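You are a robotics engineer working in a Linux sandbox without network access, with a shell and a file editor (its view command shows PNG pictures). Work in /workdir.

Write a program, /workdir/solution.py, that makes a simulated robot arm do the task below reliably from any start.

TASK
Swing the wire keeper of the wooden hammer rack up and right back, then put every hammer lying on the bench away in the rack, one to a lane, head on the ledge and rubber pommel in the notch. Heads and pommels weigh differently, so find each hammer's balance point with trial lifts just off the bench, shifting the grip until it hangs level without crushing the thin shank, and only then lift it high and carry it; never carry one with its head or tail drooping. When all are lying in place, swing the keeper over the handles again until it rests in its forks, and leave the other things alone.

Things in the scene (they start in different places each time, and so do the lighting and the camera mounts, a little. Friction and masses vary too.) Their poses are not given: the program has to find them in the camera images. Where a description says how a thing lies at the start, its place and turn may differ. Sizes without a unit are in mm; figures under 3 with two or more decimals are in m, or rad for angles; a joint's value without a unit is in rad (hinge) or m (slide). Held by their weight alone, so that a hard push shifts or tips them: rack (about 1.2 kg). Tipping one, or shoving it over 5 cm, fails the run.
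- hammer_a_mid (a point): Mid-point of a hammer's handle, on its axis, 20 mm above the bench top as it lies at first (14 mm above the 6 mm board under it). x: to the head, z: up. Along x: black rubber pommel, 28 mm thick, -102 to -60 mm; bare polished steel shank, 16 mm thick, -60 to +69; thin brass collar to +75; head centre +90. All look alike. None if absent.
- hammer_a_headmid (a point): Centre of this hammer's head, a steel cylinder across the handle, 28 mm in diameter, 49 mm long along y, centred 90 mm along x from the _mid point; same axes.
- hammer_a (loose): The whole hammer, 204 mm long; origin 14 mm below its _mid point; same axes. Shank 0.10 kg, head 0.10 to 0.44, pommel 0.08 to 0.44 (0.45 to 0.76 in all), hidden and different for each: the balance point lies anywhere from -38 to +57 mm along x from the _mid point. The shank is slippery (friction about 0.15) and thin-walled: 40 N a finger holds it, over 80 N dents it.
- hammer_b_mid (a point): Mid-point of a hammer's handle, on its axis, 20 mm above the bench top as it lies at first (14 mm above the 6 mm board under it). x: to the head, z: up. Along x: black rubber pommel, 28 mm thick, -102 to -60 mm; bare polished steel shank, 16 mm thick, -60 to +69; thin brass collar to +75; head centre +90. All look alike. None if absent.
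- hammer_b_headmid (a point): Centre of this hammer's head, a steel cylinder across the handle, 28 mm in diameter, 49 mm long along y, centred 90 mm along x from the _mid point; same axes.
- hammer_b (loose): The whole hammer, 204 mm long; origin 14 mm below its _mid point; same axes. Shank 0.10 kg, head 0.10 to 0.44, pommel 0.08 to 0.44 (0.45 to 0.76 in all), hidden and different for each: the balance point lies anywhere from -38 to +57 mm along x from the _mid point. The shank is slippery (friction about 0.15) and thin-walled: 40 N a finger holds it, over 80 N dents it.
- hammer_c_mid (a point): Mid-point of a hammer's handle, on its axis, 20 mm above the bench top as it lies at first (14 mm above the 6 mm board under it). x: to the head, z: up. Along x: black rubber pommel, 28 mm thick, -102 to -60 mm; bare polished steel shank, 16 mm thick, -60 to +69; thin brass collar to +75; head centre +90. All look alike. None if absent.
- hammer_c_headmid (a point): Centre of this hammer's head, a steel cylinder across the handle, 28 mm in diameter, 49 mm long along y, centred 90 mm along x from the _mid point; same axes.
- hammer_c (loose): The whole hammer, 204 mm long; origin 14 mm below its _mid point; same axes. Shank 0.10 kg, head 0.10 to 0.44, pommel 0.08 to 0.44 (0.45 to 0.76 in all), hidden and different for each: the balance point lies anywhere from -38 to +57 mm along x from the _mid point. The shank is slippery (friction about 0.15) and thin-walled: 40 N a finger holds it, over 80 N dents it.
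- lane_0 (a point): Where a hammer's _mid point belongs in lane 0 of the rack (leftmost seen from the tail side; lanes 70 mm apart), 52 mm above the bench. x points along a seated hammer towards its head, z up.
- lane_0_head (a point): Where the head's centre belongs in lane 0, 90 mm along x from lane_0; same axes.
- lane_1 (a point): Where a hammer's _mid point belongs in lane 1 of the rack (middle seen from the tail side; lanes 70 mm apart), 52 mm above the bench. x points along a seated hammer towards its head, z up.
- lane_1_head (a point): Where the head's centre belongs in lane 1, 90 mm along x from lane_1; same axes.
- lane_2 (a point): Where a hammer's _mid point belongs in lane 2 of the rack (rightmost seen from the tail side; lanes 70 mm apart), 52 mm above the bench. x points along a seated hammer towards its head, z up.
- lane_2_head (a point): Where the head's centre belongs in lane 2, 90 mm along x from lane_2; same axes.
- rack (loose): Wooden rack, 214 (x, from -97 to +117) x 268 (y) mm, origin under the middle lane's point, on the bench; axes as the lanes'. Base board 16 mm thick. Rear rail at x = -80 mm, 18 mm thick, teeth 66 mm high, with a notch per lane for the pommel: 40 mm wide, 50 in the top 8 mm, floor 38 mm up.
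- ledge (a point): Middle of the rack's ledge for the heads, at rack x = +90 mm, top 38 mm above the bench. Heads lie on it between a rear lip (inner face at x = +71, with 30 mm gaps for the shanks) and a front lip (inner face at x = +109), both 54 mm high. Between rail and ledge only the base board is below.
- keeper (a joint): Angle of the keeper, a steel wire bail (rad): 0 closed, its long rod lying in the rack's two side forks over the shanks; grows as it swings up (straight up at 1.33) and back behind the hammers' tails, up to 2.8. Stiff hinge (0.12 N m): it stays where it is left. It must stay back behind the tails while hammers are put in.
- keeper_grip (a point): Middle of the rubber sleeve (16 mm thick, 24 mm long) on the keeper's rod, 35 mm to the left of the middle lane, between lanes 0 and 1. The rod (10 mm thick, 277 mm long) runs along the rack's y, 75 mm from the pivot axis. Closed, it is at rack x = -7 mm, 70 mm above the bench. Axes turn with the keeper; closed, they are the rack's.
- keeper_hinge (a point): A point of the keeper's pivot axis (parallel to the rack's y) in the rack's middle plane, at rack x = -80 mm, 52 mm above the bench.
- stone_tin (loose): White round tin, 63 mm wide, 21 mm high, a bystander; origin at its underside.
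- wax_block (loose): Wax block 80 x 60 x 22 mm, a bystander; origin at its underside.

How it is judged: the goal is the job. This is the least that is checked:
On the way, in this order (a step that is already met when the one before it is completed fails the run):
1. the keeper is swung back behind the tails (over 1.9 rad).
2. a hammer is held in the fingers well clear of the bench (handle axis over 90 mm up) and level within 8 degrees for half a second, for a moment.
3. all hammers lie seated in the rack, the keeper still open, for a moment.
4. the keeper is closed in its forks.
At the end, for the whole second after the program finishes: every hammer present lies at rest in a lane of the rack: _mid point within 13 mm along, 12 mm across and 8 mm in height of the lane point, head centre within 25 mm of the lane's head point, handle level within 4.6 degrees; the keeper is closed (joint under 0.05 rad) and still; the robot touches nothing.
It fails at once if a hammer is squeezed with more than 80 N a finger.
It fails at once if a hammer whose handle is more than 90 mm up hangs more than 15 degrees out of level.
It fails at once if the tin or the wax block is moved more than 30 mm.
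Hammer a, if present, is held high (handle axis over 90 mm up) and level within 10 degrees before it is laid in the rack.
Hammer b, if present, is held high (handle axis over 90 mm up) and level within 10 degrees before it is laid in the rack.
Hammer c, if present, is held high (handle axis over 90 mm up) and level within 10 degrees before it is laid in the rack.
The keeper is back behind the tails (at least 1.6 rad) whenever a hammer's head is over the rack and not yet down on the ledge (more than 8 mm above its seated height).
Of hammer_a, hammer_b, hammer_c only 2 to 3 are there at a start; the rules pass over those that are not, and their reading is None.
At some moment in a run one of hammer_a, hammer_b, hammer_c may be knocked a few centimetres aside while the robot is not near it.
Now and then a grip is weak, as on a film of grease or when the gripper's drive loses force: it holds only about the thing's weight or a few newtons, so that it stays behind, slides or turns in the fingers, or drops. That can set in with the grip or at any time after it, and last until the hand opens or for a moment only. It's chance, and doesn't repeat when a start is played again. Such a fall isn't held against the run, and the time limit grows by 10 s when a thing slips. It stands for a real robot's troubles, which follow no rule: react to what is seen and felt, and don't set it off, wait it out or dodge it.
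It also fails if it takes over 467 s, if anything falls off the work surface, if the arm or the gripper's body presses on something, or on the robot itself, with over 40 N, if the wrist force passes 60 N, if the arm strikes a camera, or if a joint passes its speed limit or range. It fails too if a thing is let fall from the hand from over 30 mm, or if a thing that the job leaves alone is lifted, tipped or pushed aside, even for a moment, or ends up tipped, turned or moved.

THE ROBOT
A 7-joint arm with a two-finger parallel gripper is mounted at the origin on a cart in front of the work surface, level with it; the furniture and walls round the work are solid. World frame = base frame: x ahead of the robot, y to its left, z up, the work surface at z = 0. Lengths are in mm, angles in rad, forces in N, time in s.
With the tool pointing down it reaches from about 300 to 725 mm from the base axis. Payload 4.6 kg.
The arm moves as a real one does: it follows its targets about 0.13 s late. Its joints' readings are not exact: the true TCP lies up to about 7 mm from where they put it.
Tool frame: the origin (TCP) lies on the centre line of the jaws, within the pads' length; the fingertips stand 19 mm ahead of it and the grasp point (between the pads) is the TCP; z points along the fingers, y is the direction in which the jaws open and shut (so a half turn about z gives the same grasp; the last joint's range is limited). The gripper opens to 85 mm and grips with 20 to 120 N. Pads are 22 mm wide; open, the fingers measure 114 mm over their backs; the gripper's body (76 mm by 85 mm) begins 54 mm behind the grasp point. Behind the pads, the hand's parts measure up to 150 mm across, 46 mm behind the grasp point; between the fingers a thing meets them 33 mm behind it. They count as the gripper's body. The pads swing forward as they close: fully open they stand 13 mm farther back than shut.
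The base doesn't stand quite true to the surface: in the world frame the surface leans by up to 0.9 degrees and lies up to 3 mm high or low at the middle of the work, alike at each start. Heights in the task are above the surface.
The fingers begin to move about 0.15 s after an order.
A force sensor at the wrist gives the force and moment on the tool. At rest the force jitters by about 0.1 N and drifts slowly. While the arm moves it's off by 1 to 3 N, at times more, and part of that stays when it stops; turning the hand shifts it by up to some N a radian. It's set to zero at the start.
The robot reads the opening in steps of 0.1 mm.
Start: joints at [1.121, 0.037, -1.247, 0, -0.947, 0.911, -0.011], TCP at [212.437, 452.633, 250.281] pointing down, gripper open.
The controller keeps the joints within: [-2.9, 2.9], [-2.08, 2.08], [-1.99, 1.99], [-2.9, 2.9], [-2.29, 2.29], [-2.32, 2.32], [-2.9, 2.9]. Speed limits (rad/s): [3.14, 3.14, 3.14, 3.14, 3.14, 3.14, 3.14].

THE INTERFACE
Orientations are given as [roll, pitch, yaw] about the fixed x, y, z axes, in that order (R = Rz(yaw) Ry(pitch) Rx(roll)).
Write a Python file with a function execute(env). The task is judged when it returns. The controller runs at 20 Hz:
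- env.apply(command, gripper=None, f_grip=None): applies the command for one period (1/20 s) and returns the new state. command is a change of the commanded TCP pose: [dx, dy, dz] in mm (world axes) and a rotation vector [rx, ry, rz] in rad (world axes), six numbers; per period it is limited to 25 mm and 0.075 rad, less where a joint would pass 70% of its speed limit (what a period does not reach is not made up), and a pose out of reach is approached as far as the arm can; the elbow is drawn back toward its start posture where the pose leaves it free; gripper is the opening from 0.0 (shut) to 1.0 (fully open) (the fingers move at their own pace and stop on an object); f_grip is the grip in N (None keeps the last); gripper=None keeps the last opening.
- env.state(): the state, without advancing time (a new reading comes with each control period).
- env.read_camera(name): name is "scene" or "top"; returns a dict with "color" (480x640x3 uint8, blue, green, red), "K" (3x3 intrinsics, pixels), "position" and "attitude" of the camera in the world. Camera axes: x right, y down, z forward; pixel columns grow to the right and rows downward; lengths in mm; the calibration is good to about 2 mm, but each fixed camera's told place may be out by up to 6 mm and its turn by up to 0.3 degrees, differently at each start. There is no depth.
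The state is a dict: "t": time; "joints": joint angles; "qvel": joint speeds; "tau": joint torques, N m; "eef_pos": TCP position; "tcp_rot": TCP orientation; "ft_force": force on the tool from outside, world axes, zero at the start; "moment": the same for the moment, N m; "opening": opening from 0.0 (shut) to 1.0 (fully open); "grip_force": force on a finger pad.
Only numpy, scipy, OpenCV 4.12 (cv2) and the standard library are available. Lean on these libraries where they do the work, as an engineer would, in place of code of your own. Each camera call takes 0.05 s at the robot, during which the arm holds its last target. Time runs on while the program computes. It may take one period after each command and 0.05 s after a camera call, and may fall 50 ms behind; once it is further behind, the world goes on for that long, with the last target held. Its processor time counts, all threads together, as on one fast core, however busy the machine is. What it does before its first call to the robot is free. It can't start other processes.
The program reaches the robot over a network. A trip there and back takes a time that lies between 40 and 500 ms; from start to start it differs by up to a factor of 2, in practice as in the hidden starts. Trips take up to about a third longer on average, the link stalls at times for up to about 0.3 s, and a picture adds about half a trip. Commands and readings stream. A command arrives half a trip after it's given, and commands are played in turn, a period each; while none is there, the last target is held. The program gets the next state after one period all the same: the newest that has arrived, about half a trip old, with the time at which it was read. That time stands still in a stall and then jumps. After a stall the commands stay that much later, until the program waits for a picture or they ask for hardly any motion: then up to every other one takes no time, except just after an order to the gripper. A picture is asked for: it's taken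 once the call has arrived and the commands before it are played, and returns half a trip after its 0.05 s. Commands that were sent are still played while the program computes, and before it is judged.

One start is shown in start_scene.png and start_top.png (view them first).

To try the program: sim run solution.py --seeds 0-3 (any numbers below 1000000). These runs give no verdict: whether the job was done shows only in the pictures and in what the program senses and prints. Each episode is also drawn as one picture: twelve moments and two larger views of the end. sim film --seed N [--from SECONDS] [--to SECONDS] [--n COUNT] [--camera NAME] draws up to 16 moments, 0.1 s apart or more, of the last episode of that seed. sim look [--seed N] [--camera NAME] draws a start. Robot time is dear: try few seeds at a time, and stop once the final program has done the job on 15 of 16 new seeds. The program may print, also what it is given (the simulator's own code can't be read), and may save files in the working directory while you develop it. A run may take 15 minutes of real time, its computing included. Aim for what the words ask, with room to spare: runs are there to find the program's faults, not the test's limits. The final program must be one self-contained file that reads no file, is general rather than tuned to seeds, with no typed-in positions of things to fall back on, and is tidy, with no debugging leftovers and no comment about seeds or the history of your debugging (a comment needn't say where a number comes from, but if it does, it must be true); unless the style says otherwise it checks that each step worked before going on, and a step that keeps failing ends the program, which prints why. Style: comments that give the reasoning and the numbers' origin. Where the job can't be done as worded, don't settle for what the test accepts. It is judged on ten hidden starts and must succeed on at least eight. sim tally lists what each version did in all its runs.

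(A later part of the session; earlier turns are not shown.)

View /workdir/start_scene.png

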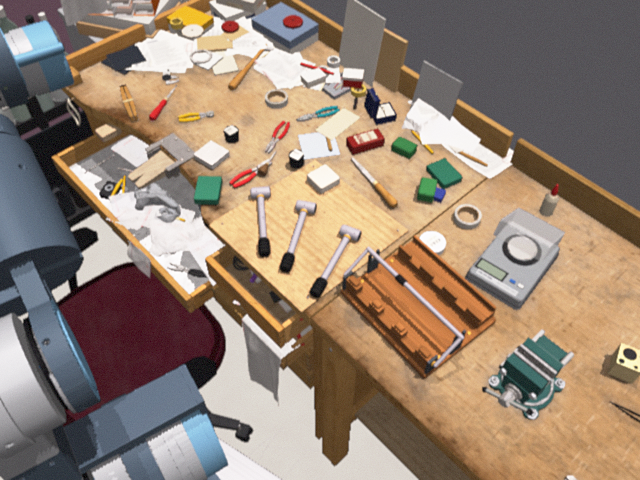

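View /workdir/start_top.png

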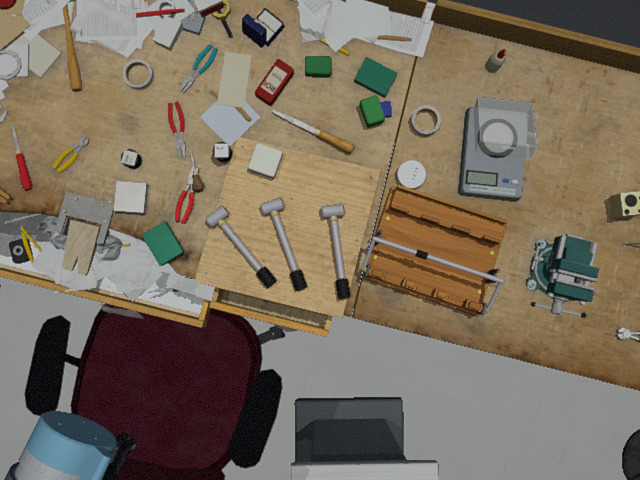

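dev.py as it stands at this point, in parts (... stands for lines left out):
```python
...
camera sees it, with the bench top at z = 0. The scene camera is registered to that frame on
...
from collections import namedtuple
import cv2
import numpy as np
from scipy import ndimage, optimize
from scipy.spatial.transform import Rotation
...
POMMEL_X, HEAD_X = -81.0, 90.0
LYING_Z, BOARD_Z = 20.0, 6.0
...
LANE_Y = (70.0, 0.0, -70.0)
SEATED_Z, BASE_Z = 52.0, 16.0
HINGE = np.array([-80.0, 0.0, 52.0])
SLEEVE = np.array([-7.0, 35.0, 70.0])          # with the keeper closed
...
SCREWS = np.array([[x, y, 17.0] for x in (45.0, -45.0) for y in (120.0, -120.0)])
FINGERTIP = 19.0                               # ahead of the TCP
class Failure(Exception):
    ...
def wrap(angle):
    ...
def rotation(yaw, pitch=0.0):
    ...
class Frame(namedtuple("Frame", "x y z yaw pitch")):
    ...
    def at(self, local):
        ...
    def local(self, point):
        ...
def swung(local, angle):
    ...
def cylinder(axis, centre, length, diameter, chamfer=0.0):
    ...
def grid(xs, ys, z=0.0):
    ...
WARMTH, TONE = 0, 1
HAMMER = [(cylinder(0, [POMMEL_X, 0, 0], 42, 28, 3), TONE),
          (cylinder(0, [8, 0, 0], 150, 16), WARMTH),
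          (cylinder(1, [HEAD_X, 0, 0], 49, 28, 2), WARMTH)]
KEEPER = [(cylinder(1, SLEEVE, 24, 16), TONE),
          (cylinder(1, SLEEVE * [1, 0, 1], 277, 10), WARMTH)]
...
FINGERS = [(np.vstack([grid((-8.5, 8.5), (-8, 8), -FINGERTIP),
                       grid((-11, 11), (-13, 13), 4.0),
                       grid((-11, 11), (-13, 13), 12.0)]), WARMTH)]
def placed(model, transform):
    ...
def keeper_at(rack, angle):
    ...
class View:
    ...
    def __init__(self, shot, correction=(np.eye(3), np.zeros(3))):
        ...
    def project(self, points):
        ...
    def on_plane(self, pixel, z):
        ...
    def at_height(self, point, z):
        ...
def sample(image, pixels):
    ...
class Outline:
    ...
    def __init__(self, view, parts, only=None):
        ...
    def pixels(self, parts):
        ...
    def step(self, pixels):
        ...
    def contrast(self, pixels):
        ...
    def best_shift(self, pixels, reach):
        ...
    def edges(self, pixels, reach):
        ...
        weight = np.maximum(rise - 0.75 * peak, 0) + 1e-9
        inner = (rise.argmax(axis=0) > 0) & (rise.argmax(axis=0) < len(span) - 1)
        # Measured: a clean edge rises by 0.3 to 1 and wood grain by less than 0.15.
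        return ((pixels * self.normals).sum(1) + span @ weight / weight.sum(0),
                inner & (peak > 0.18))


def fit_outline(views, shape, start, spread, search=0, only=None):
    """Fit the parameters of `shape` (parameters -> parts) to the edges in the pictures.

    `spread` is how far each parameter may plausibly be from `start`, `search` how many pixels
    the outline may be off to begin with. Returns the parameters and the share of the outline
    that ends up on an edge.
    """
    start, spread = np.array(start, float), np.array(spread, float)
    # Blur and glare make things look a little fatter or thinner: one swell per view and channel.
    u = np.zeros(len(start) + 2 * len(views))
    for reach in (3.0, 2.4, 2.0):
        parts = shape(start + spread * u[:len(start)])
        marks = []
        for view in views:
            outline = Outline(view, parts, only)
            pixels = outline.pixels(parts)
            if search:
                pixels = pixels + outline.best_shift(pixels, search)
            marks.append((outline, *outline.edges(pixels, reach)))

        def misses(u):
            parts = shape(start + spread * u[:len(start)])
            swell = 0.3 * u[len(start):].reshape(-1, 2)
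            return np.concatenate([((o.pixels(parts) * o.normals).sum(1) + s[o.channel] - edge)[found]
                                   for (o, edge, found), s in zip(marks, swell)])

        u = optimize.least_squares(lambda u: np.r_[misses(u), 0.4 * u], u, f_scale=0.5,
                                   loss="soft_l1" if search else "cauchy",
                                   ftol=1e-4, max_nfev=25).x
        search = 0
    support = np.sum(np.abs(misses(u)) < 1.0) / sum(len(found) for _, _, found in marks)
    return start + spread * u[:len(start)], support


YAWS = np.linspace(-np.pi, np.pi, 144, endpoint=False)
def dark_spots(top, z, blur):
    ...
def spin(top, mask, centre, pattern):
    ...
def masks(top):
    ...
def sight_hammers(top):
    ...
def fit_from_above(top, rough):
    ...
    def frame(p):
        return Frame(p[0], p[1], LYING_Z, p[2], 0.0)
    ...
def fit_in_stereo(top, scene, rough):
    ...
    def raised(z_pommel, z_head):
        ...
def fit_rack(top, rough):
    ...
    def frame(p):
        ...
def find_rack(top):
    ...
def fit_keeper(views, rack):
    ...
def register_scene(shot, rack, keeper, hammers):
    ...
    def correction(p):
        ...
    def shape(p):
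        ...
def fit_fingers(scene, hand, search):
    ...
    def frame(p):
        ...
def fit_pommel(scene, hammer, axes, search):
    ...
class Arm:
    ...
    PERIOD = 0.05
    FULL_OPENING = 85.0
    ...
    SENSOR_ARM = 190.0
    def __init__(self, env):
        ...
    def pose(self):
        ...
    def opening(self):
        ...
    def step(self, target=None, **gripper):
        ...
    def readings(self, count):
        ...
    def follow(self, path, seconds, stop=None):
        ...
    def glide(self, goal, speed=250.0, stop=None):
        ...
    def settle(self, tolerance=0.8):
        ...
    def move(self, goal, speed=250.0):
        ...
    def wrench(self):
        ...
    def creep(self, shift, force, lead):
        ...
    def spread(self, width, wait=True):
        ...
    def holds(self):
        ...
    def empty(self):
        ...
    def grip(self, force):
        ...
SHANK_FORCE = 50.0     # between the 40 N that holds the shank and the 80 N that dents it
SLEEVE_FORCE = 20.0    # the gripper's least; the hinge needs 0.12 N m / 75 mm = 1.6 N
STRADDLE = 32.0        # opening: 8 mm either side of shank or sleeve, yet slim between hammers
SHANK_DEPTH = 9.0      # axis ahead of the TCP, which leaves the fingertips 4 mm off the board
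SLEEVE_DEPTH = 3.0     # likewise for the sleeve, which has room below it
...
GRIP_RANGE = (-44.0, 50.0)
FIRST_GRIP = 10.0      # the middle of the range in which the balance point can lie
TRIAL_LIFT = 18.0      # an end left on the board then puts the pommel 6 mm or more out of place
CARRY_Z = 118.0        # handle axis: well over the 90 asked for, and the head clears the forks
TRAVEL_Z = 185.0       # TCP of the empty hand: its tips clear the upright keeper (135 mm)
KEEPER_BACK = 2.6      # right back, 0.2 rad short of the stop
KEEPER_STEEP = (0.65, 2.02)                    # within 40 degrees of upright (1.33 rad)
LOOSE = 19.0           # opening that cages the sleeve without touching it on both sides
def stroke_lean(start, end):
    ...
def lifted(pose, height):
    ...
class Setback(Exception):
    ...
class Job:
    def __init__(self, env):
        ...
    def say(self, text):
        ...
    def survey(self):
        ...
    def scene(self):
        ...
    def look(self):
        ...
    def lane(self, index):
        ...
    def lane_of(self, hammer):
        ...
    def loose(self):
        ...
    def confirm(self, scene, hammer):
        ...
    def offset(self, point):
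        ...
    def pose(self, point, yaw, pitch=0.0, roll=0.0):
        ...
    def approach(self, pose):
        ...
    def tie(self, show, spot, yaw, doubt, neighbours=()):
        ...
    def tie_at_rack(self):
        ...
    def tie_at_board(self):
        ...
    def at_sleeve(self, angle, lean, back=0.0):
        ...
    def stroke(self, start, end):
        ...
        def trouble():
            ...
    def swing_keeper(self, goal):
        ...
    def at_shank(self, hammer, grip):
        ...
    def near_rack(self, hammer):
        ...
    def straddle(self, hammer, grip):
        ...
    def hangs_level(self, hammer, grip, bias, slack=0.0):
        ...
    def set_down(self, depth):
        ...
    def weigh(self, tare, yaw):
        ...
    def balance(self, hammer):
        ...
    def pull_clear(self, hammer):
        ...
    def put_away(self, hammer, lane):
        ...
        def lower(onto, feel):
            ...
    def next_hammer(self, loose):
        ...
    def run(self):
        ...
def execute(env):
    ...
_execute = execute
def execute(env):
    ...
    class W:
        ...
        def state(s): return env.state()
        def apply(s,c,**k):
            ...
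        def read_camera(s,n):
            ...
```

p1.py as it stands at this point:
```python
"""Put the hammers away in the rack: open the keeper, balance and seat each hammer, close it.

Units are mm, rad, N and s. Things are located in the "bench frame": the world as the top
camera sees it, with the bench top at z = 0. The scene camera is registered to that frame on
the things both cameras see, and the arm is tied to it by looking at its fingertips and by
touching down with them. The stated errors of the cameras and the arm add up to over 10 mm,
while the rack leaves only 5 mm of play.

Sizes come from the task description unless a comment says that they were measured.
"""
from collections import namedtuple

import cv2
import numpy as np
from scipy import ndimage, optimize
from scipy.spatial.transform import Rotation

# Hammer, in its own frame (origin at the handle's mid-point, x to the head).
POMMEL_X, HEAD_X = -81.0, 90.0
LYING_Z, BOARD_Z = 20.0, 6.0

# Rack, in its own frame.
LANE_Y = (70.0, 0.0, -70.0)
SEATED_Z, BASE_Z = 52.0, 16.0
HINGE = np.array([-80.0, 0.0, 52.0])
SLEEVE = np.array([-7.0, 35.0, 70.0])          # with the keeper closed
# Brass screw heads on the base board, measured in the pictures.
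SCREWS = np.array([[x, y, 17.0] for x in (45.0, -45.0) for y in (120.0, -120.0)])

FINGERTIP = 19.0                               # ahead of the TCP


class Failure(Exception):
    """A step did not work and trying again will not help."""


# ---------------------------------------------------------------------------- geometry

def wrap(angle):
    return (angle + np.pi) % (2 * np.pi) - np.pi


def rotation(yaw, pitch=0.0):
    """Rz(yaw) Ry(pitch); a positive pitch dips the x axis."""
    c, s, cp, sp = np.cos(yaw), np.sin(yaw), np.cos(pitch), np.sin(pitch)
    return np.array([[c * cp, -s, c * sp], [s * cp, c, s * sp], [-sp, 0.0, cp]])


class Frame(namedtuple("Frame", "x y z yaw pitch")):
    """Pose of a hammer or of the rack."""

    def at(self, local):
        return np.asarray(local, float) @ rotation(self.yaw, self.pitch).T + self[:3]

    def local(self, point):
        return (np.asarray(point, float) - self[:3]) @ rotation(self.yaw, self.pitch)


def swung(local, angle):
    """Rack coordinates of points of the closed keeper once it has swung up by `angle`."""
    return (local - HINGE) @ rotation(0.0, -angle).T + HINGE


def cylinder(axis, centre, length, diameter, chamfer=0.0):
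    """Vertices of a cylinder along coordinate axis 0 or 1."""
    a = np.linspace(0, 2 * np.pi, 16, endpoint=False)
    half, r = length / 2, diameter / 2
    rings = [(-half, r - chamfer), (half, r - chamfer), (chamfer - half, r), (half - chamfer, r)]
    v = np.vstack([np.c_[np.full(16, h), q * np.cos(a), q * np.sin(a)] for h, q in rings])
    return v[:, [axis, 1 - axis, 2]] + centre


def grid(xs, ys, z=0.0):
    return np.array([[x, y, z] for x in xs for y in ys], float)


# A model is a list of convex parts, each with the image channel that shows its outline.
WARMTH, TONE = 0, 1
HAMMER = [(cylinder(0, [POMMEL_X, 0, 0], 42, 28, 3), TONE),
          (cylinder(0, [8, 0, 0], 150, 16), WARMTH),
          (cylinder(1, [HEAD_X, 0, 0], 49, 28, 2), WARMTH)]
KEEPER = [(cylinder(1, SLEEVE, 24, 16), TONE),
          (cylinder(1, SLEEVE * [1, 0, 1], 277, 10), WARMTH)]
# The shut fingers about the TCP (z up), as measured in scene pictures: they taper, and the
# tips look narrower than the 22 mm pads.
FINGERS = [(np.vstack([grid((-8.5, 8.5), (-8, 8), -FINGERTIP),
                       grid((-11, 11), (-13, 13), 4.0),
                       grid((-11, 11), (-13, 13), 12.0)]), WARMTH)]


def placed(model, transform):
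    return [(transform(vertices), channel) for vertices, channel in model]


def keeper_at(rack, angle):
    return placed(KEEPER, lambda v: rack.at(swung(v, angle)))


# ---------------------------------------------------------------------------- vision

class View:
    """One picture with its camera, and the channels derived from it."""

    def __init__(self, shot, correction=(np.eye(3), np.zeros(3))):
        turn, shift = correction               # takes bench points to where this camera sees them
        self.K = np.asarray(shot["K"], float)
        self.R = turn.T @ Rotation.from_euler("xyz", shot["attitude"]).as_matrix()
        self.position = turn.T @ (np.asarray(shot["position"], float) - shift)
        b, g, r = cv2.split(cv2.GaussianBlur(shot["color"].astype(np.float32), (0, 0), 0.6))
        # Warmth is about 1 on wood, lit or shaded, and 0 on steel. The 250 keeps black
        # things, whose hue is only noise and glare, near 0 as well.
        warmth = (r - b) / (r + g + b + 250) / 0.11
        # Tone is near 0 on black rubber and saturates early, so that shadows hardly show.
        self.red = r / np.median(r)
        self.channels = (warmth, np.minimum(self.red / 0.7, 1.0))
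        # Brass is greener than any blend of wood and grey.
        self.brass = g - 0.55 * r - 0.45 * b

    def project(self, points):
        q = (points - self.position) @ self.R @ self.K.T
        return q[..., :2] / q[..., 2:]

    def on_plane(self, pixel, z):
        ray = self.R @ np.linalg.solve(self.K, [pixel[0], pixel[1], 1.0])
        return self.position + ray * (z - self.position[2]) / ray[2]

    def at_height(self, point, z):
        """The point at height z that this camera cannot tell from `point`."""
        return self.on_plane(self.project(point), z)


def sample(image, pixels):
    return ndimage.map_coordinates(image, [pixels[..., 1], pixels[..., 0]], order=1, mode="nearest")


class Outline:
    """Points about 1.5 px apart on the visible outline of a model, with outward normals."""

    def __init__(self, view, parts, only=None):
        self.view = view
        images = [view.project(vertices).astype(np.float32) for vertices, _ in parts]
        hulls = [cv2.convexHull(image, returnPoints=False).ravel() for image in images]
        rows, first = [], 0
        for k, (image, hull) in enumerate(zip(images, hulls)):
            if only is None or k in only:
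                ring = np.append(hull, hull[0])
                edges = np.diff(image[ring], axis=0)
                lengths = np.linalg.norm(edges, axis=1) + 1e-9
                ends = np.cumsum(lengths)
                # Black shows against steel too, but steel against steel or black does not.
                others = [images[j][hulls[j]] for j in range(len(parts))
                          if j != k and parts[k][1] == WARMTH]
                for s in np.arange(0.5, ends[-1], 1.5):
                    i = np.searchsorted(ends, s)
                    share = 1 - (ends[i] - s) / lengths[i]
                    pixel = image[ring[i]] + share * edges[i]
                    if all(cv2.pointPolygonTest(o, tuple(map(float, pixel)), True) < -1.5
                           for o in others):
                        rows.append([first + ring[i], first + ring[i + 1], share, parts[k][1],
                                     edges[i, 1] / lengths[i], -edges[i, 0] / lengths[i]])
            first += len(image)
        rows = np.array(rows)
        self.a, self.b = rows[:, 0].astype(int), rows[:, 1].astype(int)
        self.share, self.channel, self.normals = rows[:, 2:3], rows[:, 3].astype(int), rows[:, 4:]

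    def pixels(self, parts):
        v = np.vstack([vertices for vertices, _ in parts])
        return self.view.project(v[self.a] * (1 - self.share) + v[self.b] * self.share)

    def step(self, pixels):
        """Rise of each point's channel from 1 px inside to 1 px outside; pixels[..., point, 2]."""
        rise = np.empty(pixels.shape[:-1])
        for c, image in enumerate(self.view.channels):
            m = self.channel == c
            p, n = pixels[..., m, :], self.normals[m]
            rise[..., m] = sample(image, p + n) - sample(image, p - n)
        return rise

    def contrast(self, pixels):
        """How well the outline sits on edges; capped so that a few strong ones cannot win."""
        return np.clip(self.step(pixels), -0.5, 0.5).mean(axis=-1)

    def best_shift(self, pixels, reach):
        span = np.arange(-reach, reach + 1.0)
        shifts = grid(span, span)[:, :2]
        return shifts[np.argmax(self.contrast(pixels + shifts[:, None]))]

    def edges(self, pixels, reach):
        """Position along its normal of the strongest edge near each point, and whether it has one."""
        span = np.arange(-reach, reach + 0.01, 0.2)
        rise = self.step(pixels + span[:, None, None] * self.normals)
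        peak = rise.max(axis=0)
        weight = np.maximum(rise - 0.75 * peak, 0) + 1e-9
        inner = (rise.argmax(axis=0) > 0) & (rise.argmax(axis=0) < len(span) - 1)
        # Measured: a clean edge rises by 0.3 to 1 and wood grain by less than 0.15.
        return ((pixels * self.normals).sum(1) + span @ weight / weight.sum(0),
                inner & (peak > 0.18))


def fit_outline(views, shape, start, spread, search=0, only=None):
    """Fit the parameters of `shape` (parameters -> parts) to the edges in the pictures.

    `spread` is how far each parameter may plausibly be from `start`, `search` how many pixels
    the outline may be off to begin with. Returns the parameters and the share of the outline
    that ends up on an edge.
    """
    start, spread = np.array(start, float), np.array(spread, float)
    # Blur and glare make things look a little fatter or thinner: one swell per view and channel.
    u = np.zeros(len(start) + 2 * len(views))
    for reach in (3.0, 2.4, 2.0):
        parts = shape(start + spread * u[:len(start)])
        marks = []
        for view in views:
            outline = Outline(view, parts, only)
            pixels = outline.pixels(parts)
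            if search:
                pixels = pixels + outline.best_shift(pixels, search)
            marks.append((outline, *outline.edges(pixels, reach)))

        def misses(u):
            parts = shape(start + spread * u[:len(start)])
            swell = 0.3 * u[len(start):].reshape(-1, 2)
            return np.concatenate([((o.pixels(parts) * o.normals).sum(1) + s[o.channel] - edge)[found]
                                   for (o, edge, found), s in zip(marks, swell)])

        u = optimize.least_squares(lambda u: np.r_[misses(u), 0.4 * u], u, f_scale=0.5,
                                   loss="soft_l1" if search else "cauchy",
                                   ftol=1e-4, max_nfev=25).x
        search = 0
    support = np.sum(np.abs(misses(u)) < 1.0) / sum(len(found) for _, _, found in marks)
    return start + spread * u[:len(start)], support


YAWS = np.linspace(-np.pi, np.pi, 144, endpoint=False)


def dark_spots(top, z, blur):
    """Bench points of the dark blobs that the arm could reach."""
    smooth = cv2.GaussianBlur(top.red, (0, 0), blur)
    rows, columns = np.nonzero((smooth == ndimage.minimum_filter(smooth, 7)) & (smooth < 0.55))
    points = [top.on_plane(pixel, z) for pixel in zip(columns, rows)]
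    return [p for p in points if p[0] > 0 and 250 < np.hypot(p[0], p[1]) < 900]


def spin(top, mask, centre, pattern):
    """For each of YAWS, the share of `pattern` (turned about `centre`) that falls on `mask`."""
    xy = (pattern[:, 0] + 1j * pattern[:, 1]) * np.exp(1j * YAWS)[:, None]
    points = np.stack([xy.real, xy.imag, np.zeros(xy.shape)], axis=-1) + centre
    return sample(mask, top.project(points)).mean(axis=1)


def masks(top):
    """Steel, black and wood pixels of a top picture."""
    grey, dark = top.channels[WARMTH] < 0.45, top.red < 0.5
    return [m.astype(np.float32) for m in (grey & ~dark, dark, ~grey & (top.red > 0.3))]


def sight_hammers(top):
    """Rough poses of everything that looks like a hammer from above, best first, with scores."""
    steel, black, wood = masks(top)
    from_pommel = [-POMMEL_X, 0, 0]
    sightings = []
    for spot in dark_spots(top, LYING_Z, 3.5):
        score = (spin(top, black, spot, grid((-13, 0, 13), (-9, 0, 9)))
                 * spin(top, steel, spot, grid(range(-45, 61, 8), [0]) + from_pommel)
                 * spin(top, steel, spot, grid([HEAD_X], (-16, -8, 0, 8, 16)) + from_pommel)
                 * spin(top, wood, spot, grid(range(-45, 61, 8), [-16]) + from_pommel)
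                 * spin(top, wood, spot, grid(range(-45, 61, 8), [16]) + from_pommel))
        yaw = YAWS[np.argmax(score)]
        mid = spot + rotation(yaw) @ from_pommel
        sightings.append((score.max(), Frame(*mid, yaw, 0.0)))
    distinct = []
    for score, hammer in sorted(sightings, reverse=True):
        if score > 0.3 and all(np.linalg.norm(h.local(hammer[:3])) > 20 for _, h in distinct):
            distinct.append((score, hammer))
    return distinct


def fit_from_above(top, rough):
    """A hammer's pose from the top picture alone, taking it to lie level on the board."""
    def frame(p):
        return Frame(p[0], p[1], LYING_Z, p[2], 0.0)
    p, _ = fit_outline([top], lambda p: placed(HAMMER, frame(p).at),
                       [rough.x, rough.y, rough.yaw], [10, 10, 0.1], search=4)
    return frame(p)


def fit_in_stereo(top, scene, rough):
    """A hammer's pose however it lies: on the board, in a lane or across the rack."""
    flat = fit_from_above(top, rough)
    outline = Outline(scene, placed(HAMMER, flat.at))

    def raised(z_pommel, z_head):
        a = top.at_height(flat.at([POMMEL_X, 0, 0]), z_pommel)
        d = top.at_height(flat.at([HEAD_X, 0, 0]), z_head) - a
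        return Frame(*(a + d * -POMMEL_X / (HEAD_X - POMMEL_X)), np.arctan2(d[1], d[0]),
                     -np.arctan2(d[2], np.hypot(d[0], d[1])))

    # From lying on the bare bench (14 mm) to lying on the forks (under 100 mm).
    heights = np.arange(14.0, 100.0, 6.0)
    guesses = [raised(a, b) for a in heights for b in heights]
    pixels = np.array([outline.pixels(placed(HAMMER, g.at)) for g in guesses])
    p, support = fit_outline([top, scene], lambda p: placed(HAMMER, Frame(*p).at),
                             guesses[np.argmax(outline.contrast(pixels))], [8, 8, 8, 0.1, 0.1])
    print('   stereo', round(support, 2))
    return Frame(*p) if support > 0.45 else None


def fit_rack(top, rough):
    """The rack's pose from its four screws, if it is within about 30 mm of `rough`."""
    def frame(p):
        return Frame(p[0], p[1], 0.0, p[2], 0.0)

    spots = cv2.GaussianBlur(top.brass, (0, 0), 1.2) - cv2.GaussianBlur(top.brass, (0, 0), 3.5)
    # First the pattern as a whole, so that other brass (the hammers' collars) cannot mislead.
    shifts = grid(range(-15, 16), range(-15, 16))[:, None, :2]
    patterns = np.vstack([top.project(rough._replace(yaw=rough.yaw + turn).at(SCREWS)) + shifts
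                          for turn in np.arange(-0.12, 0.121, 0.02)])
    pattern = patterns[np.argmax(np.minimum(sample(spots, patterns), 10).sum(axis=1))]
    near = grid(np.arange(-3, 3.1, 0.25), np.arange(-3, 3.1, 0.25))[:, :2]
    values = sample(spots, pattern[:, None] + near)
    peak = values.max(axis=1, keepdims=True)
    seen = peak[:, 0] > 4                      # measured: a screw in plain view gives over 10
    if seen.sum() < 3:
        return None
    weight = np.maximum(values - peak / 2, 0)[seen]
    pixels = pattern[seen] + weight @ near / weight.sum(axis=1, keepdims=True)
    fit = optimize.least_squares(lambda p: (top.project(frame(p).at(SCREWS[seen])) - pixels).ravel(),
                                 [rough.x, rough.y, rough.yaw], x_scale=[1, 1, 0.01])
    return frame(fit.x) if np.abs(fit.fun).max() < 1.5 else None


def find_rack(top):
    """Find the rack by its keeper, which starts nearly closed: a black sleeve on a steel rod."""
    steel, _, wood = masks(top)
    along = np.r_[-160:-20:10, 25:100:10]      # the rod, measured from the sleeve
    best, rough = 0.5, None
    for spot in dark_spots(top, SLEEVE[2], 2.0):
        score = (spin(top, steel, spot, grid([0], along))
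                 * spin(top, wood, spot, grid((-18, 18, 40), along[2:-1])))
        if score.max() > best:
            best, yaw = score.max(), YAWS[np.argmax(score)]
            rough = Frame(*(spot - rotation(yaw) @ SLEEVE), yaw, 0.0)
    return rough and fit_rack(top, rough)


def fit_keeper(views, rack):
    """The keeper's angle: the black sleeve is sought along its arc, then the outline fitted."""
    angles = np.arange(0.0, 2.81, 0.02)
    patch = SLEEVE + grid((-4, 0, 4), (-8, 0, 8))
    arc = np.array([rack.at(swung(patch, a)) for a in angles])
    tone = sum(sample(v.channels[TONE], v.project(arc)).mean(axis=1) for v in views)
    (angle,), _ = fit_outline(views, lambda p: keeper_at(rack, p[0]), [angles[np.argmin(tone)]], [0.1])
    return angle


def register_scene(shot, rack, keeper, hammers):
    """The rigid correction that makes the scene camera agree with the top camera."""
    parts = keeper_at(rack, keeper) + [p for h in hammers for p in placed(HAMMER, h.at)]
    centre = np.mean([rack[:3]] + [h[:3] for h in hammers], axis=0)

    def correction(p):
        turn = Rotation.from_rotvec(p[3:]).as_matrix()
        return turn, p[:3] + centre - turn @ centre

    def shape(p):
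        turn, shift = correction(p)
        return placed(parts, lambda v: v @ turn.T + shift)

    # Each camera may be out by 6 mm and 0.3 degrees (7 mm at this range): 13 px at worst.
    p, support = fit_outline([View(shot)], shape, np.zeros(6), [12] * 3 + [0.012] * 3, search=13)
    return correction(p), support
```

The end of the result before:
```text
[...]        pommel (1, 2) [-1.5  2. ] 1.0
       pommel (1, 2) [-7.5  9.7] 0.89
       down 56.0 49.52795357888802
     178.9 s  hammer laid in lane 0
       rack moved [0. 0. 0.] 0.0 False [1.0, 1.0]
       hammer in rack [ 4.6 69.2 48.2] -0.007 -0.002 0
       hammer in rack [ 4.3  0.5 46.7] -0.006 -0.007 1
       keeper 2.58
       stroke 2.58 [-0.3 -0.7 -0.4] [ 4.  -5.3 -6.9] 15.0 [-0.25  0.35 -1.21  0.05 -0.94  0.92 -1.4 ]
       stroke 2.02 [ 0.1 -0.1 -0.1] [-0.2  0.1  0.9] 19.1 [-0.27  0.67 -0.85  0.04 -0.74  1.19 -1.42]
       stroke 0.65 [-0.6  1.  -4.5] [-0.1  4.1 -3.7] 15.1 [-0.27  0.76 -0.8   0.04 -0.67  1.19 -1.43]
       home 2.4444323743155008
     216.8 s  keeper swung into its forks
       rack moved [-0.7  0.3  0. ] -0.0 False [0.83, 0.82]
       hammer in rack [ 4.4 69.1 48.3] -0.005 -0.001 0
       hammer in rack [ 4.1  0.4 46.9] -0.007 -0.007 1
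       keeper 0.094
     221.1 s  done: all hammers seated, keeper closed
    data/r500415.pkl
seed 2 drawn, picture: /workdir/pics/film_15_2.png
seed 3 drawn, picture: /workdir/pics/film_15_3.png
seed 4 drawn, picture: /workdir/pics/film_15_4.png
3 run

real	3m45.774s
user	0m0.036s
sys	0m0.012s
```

```bash
cd /workdir; cat > t3.py <<'E'
import dev,pickle,sys,glob,builtins
from dev import *
dev.print=lambda *a,**k:None
np.set_printoptions(precision=1,suppress=True,linewidth=200)
class V2(View):
    def __init__(s,*a):
        super().__init__(*a); s.channels=s.channels+(-s.channels[0],-s.brass/30)
src=open('dev.py').read()
import re
g={}
exec(src.replace("np.zeros(len(start) + 2 * len(views))","np.zeros(len(start) + 4 * len(views))").replace("reshape(-1, 2)\n","reshape(-1, 4)\n").replace("print(","(lambda *a:0)("),g)
fo=g['fit_outline']
BASE=[(np.vstack([grid((-97,117),(-134,134),z) for z in (0,16)]),2)]
a=np.linspace(0,6.283,12,endpoint=False)
SC=[(s+np.c_[4*np.cos(a),4*np.sin(a),0*a],3) for s in SCREWS]
def arms(Y,D=10): return [((cylinder(0,[37.6,y,0],75,D))@rotation(0,-.2417).T+HINGE,0) for y in (Y,-Y)]
def reg(shot,parts,centre,spread):
    def correction(p):
        turn = Rotation.from_rotvec(p[3:]).as_matrix()
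        return turn, p[:3] + centre - turn @ centre
    def shape(p):
        turn, shift = correction(p)
        return placed(parts, lambda v: v @ turn.T + shift)
    p,su=fo([V2(shot)],shape,np.zeros(6),spread,search=13);return correction(p),su
for f in sorted(glob.glob('data/r*')):
    log,pics=pickle.load(open(f,'rb'))
    top=V2(pics[0][2]);rack=find_rack(top);H=[fit_from_above(top,h) for s,h in sight_hammers(top) if s>.6];q=fit_keeper([top],rack)
    p,su=fo([top],lambda p:placed(arms(p[0]),lambda v:rack.at(swung(v+[0,p[1],0],q))),[138,0],[5,5]);print(f,'arms',p,su)
    p,su=fo([top],lambda p:placed(BASE,Frame(p[0],p[1],0,p[2],0).at),[rack.x,rack.y,rack.yaw],[5,5,.1]);print('  base',rack.local([p[0],p[1],0]),su)
    tops=[i for i,x in enumerate(pics) if x[0]=='top'];i=tops[-2]
    K=keeper_at(rack,q)+[p for h in H for p in placed(HAMMER,h.at)];A=placed(arms(138.5),lambda v:rack.at(swung(v,q)))
    centre=np.mean([rack[:3]]+[h[:3] for h in H],axis=0)
    for name,parts in (('old',K),('arms',K+A),('scr',K+placed(SC,rack.at)),('base',K+placed(BASE,rack.at)),('all',K+A+placed(SC+BASE,rack.at))):
        c,su=reg(pics[1][2],parts,centre,[12]*3+[.012]*3)
        t,s=View(pics[i][2]),View(pics[i+1][2],c);r=fit_rack(t,rack);r2=fit_rack(View(pics[1][2],c),rack)
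        hs=[fit_in_stereo(t,s,h) for sc,h in sight_hammers(t) if sc>.6]
        print('  ',name,round(su,2),Rotation.from_matrix(c[0]).as_rotvec()*57,'screws',r2 and rack.local(r2[:3])[:2],*[np.r_[r.local(h[:3]),h.pitch*57] for h in hs])
E
OMP_NUM_THREADS=1 python3 t3.py
```

```text
data/r484203.pkl arms [138.3  -0.2] 0.8181818181818182
  base [ 3.2 -3.1  0. ] 0.6986301369863014
   old 0.93 [ 0.3 -0.9  0.2] screws [-0.8 -1.2] [ 2.9 68.9 50.4 -0.5] [ 1.9 -0.  49.8 -0.7]
   arms 0.92 [ 0.4 -0.6  0.2] screws [-0.3  0.2] [ 2.2 69.3 52.8 -0.4] [ 1.   0.6 52.7 -0.4]
   scr 0.93 [ 0.3 -0.6  0.1] screws [-0.3 -0.1] [ 2.4 69.2 52.1 -0.5] [ 1.3  0.4 51.9 -0.6]
   base 0.8 [-1.1 -3.3 -0.1] screws [-4.7 -0.1] [ 3.1 68.8 49.7 -0.1] [ 1.5  0.2 50.6 -0.5]
   all 0.74 [-0.5 -3.7  0.1] screws [-4.8  0.4] [ 2.7 69.1 51.5  0. ] [ 1.1  0.6 52.7 -0.3]
data/r498194.pkl arms [137.8  -0.6] 0.7864077669902912
  base [ 2.9 -3.9  0. ] 0.6755852842809364
   old 0.92 [ 0.7 -0.4  0.2] screws [-0.6  0.6] [-0.1 67.2 53.3 -0.6] [ 1.4 -1.8 52.8 -0.4] [ -3.1 -72.5  53.2  -1. ]
   arms 0.92 [ 0.8 -0.5  0.3] screws [-0.8 -0.3] [ 0.1 67.  52.6 -0.8] [ 1.8 -2.1 51.7 -0.7] [ -2.6 -72.9  51.6  -1.2]
   scr 0.92 [ 0.7 -0.4  0.3] screws [-0.8  0.2] [ 0.  67.1 52.9 -0.7] [ 1.6 -2.  52.2 -0.5] [ -2.8 -72.7  52.4  -1.1]
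   base 0.85 [-0.6 -1.6  0.1] screws [-4.2 -0.6] [ 0.2 66.7 49.1  0.9] [ 1.5 -2.6 48.6  0.9] [ -3.1 -73.3  49.    0.5]
   all 0.84 [-0.1 -1.4  0.4] screws [-4.2 -0.5] [-0.1 66.8 50.2  0.8] [ 1.2 -2.4 49.6  0.9] [ -3.5 -73.1  49.8   0.3]
data/r499499.pkl arms [138.8   0.2] 0.8181818181818182
  base [ 3.1 -3.1  0. ] 0.6779661016949152
   old 0.91 [ 0.5 -0.1  0.2] screws [0.1 1.4] [ 3.  64.9 53.4 -1. ] [ 2.4 -2.7 53.3 -0.8]
   arms 0.9 [ 0.2 -0.4  0.1] screws [-0.4  0.3] [ 3.4 64.7 51.7 -0.8] [ 2.8 -3.1 51.4 -0.8]
   scr 0.92 [ 0.4 -0.3  0.2] screws [-0.2  0.4] [ 3.3 64.7 52.2 -1. ] [ 2.8 -3.  51.9 -1. ]
   base 0.84 [-1.7 -2.5 -0.1] screws [-4.5 -1.1] [ 4.2 64.  46.4  1. ] [ 3.2 -3.8 46.7  1.2]
   all 0.82 [-1.3 -2.6  0.2] screws [-4.5 -0.8] [ 3.9 64.2 47.6  1.1] [ 2.4 -3.6 47.7  1.8]
data/r500415.pkl arms [137.5  -0.4] 0.7850467289719626
  base [3.3 4.1 0. ] 0.7
   old 0.94 [-0.2 -0.8  0.5] screws [-0.7 -3. ] [ 4.7 69.1 48.2 -0.1] [ 4.3  0.5 46.7 -0.4]
   arms 0.93 [0.6 0.1 0.7] screws [0.7 0.1] [ 3.2 69.8 53.6 -0.6] [ 2.9  1.5 52.4 -0.8]
   scr 0.93 [ 0.3 -0.1  0.6] screws [ 0.3 -0.1] [ 3.4 69.7 52.7 -0.3] [ 3.   1.3 51.6 -0.5]
   base 0.8 [-1.5 -2.6  0.3] screws [-3.9 -1.6] [ 4.3 69.1 47.   1.9] [ 3.8  0.6 46.9  1.5]
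   all 0.76 [-1.1 -3.3  0.6] screws None [ 3.7 69.4 49.1  2.9] [ 3.4  1.  49.2  2.3]
```

```bash
cd /workdir; python3 - <<'E'
def sub(s,a,b):
    assert s.count(a)==1,a
    return s.replace(a,b)
s=open('p1.py').read()
s=sub(s,"WARMTH, TONE = 0, 1","WARMTH, TONE, BRASS = CHANNELS = range(3)")
s=sub(s,'''277, 10), WARMTH)]
''','''277, 10), WARMTH),
          # Its two arms, from the hinge to the rod's ends.
          *((swung(cylinder(0, HINGE + [37.5, y, 0], 75, 10), np.arctan2(18, 73)), WARMTH)
            for y in (138.5, -138.5))]
SCREW_HEADS = [(cylinder(2, centre, 0, 8), BRASS) for centre in SCREWS]
''')
s=sub(s,"along coordinate axis 0 or 1","along a coordinate axis")
s=sub(s,"v[:, [axis, 1 - axis, 2]] + centre","np.roll(v, axis, axis=1) + centre")
s=sub(s,'''        self.channels = (warmth, np.minimum(self.red / 0.7, 1.0))
''','')
s=sub(s,'''        self.brass = g - 0.55 * r - 0.45 * b
''','''        self.brass = g - 0.55 * r - 0.45 * b
        # Each channel rises by roughly 1 from the inside of its parts to the outside.
        self.channels = (warmth, np.minimum(self.red / 0.7, 1.0), -self.brass / 30)
''')
s=sub(s,"2 * len(views))","len(CHANNELS) * len(views))")
s=sub(s,"reshape(-1, 2)\n","reshape(len(views), -1)\n")
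s=sub(s,"    parts = keeper_at(rack, keeper) + [p for h in hammers for p in placed(HAMMER, h.at)]","""    parts = (keeper_at(rack, keeper) + placed(SCREW_HEADS, rack.at)
             + [part for hammer in hammers for part in placed(HAMMER, hammer.at)])""")
open('p1.py','w').write(s)
E
cat p1.py p2.py hook.py > dev.py
cat > t4.py <<'E'
import dev,pickle,sys,glob,builtins
from dev import *
dev.print=lambda *a,**k:None
np.set_printoptions(precision=1,suppress=True,linewidth=200)
rows=[]
for f in sorted(glob.glob('data/r*')):
    log,pics=pickle.load(open(f,'rb'))
    top=View(pics[0][2]);rack=find_rack(top);H=[fit_from_above(top,h) for s,h in sight_hammers(top) if s>.6];q=fit_keeper([top],rack)
    c,su=register_scene(pics[1][2],rack,q,H);print(f,su,q);I=[]
    for n,s,shot in pics[2:]:
        if n=='scene' and s and s['opening']<.04 and s['eef_pos'][0]>400:
            v=View(shot,c);rack_site=s['eef_pos'][1]<0;h=Frame(*(s['eef_pos']-[0,0,2.2 if rack_site else 4]),s['tcp_rot'][2],0);p=fit_fingers(v,h,13);print(s['eef_pos'],s['eef_pos']-p,s['opening']*85)
            im=cv2.resize(shot['color'],None,fx=10,fy=10,interpolation=cv2.INTER_CUBIC);parts=placed(FINGERS,Frame(*p,h.yaw,0).at)
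            wm=np.dstack([cv2.resize(np.clip(v.channels[0]*110+30,0,255).astype('u1'),None,fx=10,fy=10,interpolation=cv2.INTER_CUBIC)]*3)
            u,w=(v.project(p)*10).astype(int)
            for a in (im,wm):
                for q in Outline(v,parts).pixels(parts): cv2.circle(a,tuple(((q+.5)*10).astype(int)),2,(0,255,0),-1)
                I.append(a[w-130:w+170,u-170:u+170])
    rows.append(np.hstack(I[:2]+I[-2:]))
cv2.imwrite('m.png',np.vstack(rows))
E
python3 t4.py
```

View /workdir/m.png

```text
data/r484203.pkl 0.925 0.3596880632911505
[ 641.9 -182.1   90.2] [-3.2 -2.9  2.2] 0.0
[609.4 174.4  69. ] [-5.5 -2.7  4. ] 0.0
[599.5 186.9  69.1] [-5.1 -2.7  4. ] 0.0
data/r498194.pkl 0.9225352112676056 0.2626043397485345
[ 597.  -190.2   90.6] [  5.  -10.3   2.2] 0.0
[637.1 124.8  68.6] [ 3.2 -9.1  4. ] 0.0
data/r499499.pkl 0.9095840867992767 0.33897212630937423
[ 586.5 -196.8   90.5] [1.3 3.7 2.2] 0.0
[614.3 221.4  68.1] [-0.1  4.4  4. ] 0.0
data/r500415.pkl 0.9294755877034359 0.16576357560231786
[ 610.3 -191.3   90.6] [ 8.3 -5.5  2.2] 0.0
[627.  222.4  68.5] [ 4.2 -2.8  4. ] 0.0
```

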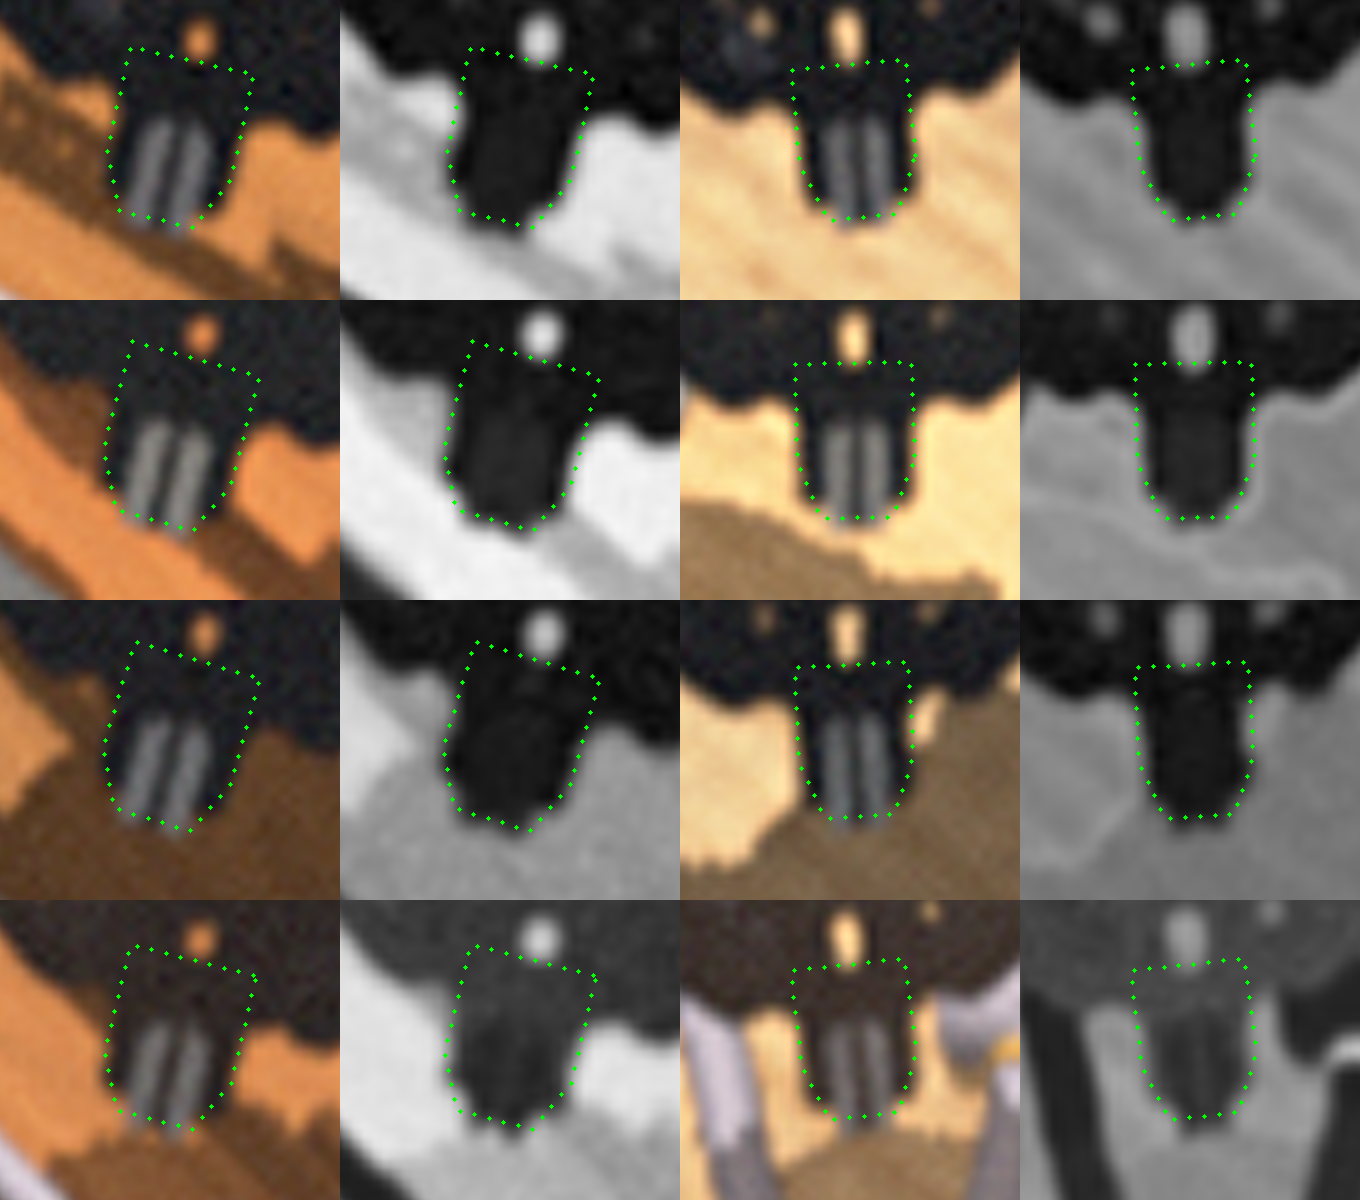

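```bash
cd /workdir; cat > t5.py <<'E'
import dev,pickle,sys,glob,builtins
from dev import *
dev.print=lambda *a,**k:None
np.set_printoptions(precision=1,suppress=True,linewidth=200)
# used offsets rack, board ; (hammer yaw, across bias) ; mean lane residual along, across
U={'484203':([-3.4,-1.3,2.6],[-5.9,-2.7,3.5],[(.27,-1.0),(.71,.4)],(1.8,-.2)),
'499499':([.5,2.5,1.6],[-.5,4,4.2],[(.39,-1.8),(.57,-1.7)],(3,-4)),
'500415':([9.1,-2,2],[2.9,-2.8,4.2],[(.38,-.7),(.69,.8)],(3.2,.5)),
'498194':([4.8,-11,2.1],[5.2,-8.1,4.2],[(-.19,-3),(.23,-1.3),(.57,-.7)],(0,-2.5))}
for k,(ur,ub,hs,res) in U.items():
    log,pics=pickle.load(open(f'data/r{k}.pkl','rb'))
    top=View(pics[0][2]);rack=find_rack(top);H=[fit_from_above(top,h) for s,h in sight_hammers(top) if s>.6];q=fit_keeper([top],rack)
    c,su=register_scene(pics[1][2],rack,q,H)
    for tip in (11,8.5):
      dev.FINGERS=[(np.vstack([grid((-tip,tip),(-8,8),-19),grid((-11,11),(-13,13),2.)]),0)];o={};su=[]
      dev.print=lambda *a:su.append(round(a[1],2))
      for n,s,shot in pics[2:]:
        if n=='scene' and s and s['opening']<.04 and s['eef_pos'][0]>400:
            v=View(shot,c);r=s['eef_pos'][1]<0;h=Frame(*(s['eef_pos']-[0,0,(ur if r else ub)[2]]),s['tcp_rot'][2],0);p=fit_fingers(v,h,13);o[bool(r)]=s['eef_pos']-p
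      dr=(o[True]-ur)@rotation(rack.yaw);db=o[False]-ub
      print(k,tip,su,o[True],o[False],'across at board',np.array([a+(db@rotation(y))[1] for y,a in hs]),'lane',np.array([res[0]+dr[0]-np.mean([(db@rotation(y))[0] for y,a in hs]),res[1]+dr[1]]))
E
python3 t5.py
```

```text
484203 11 [np.float64(0.67), np.float64(0.68), np.float64(0.68)] [-1.7 -2.3  2.6] [-10.3  -6.7   3.5] across at board [-3.7  0.2] lane [ 9.2 -0.9]
484203 8.5 [np.float64(0.69), np.float64(0.63), np.float64(0.63)] [ 0.7 -1.7  2.6] [-10.2  -6.6   3.5] across at board [-3.6  0.3] lane [11.5  0.1]
499499 11 [np.float64(0.63), np.float64(0.57)] [1.  3.7 1.6] [-6.5  0.2  4.2] across at board [-3.1 -1.7] lane [10.1 -2.7]
499499 8.5 [np.float64(0.7), np.float64(0.55)] [3.5 4.3 1.6] [-6.   0.7  4.2] across at board [-2.7 -1.5] lane [11.4 -1.2]
500415 11 [np.float64(0.59), np.float64(0.63)] [ 7.7 -5.5  2. ] [-1.2 -6.9  4.2] across at board [-3.   0.2] lane [ 8.9 -3.2]
500415 8.5 [np.float64(0.55), np.float64(0.7)] [10.2 -4.7  2. ] [8.5 0.2 4.2] across at board [ 0.  -0.5] lane [-1.  -1.6]
498194 11 [np.float64(0.63), np.float64(0.71)] [  5.  -10.5   2.1] [ -3.  -12.7   4.2] across at board [-9.  -3.9 -0.1] lane [ 8.5 -1.9]
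498194 8.5 [np.float64(0.65), np.float64(0.63)] [  7.  -10.1   2.1] [ -2.4 -12.2   4.2] across at board [-8.4 -3.5 -0. ] lane [ 9.7 -0.9]
```

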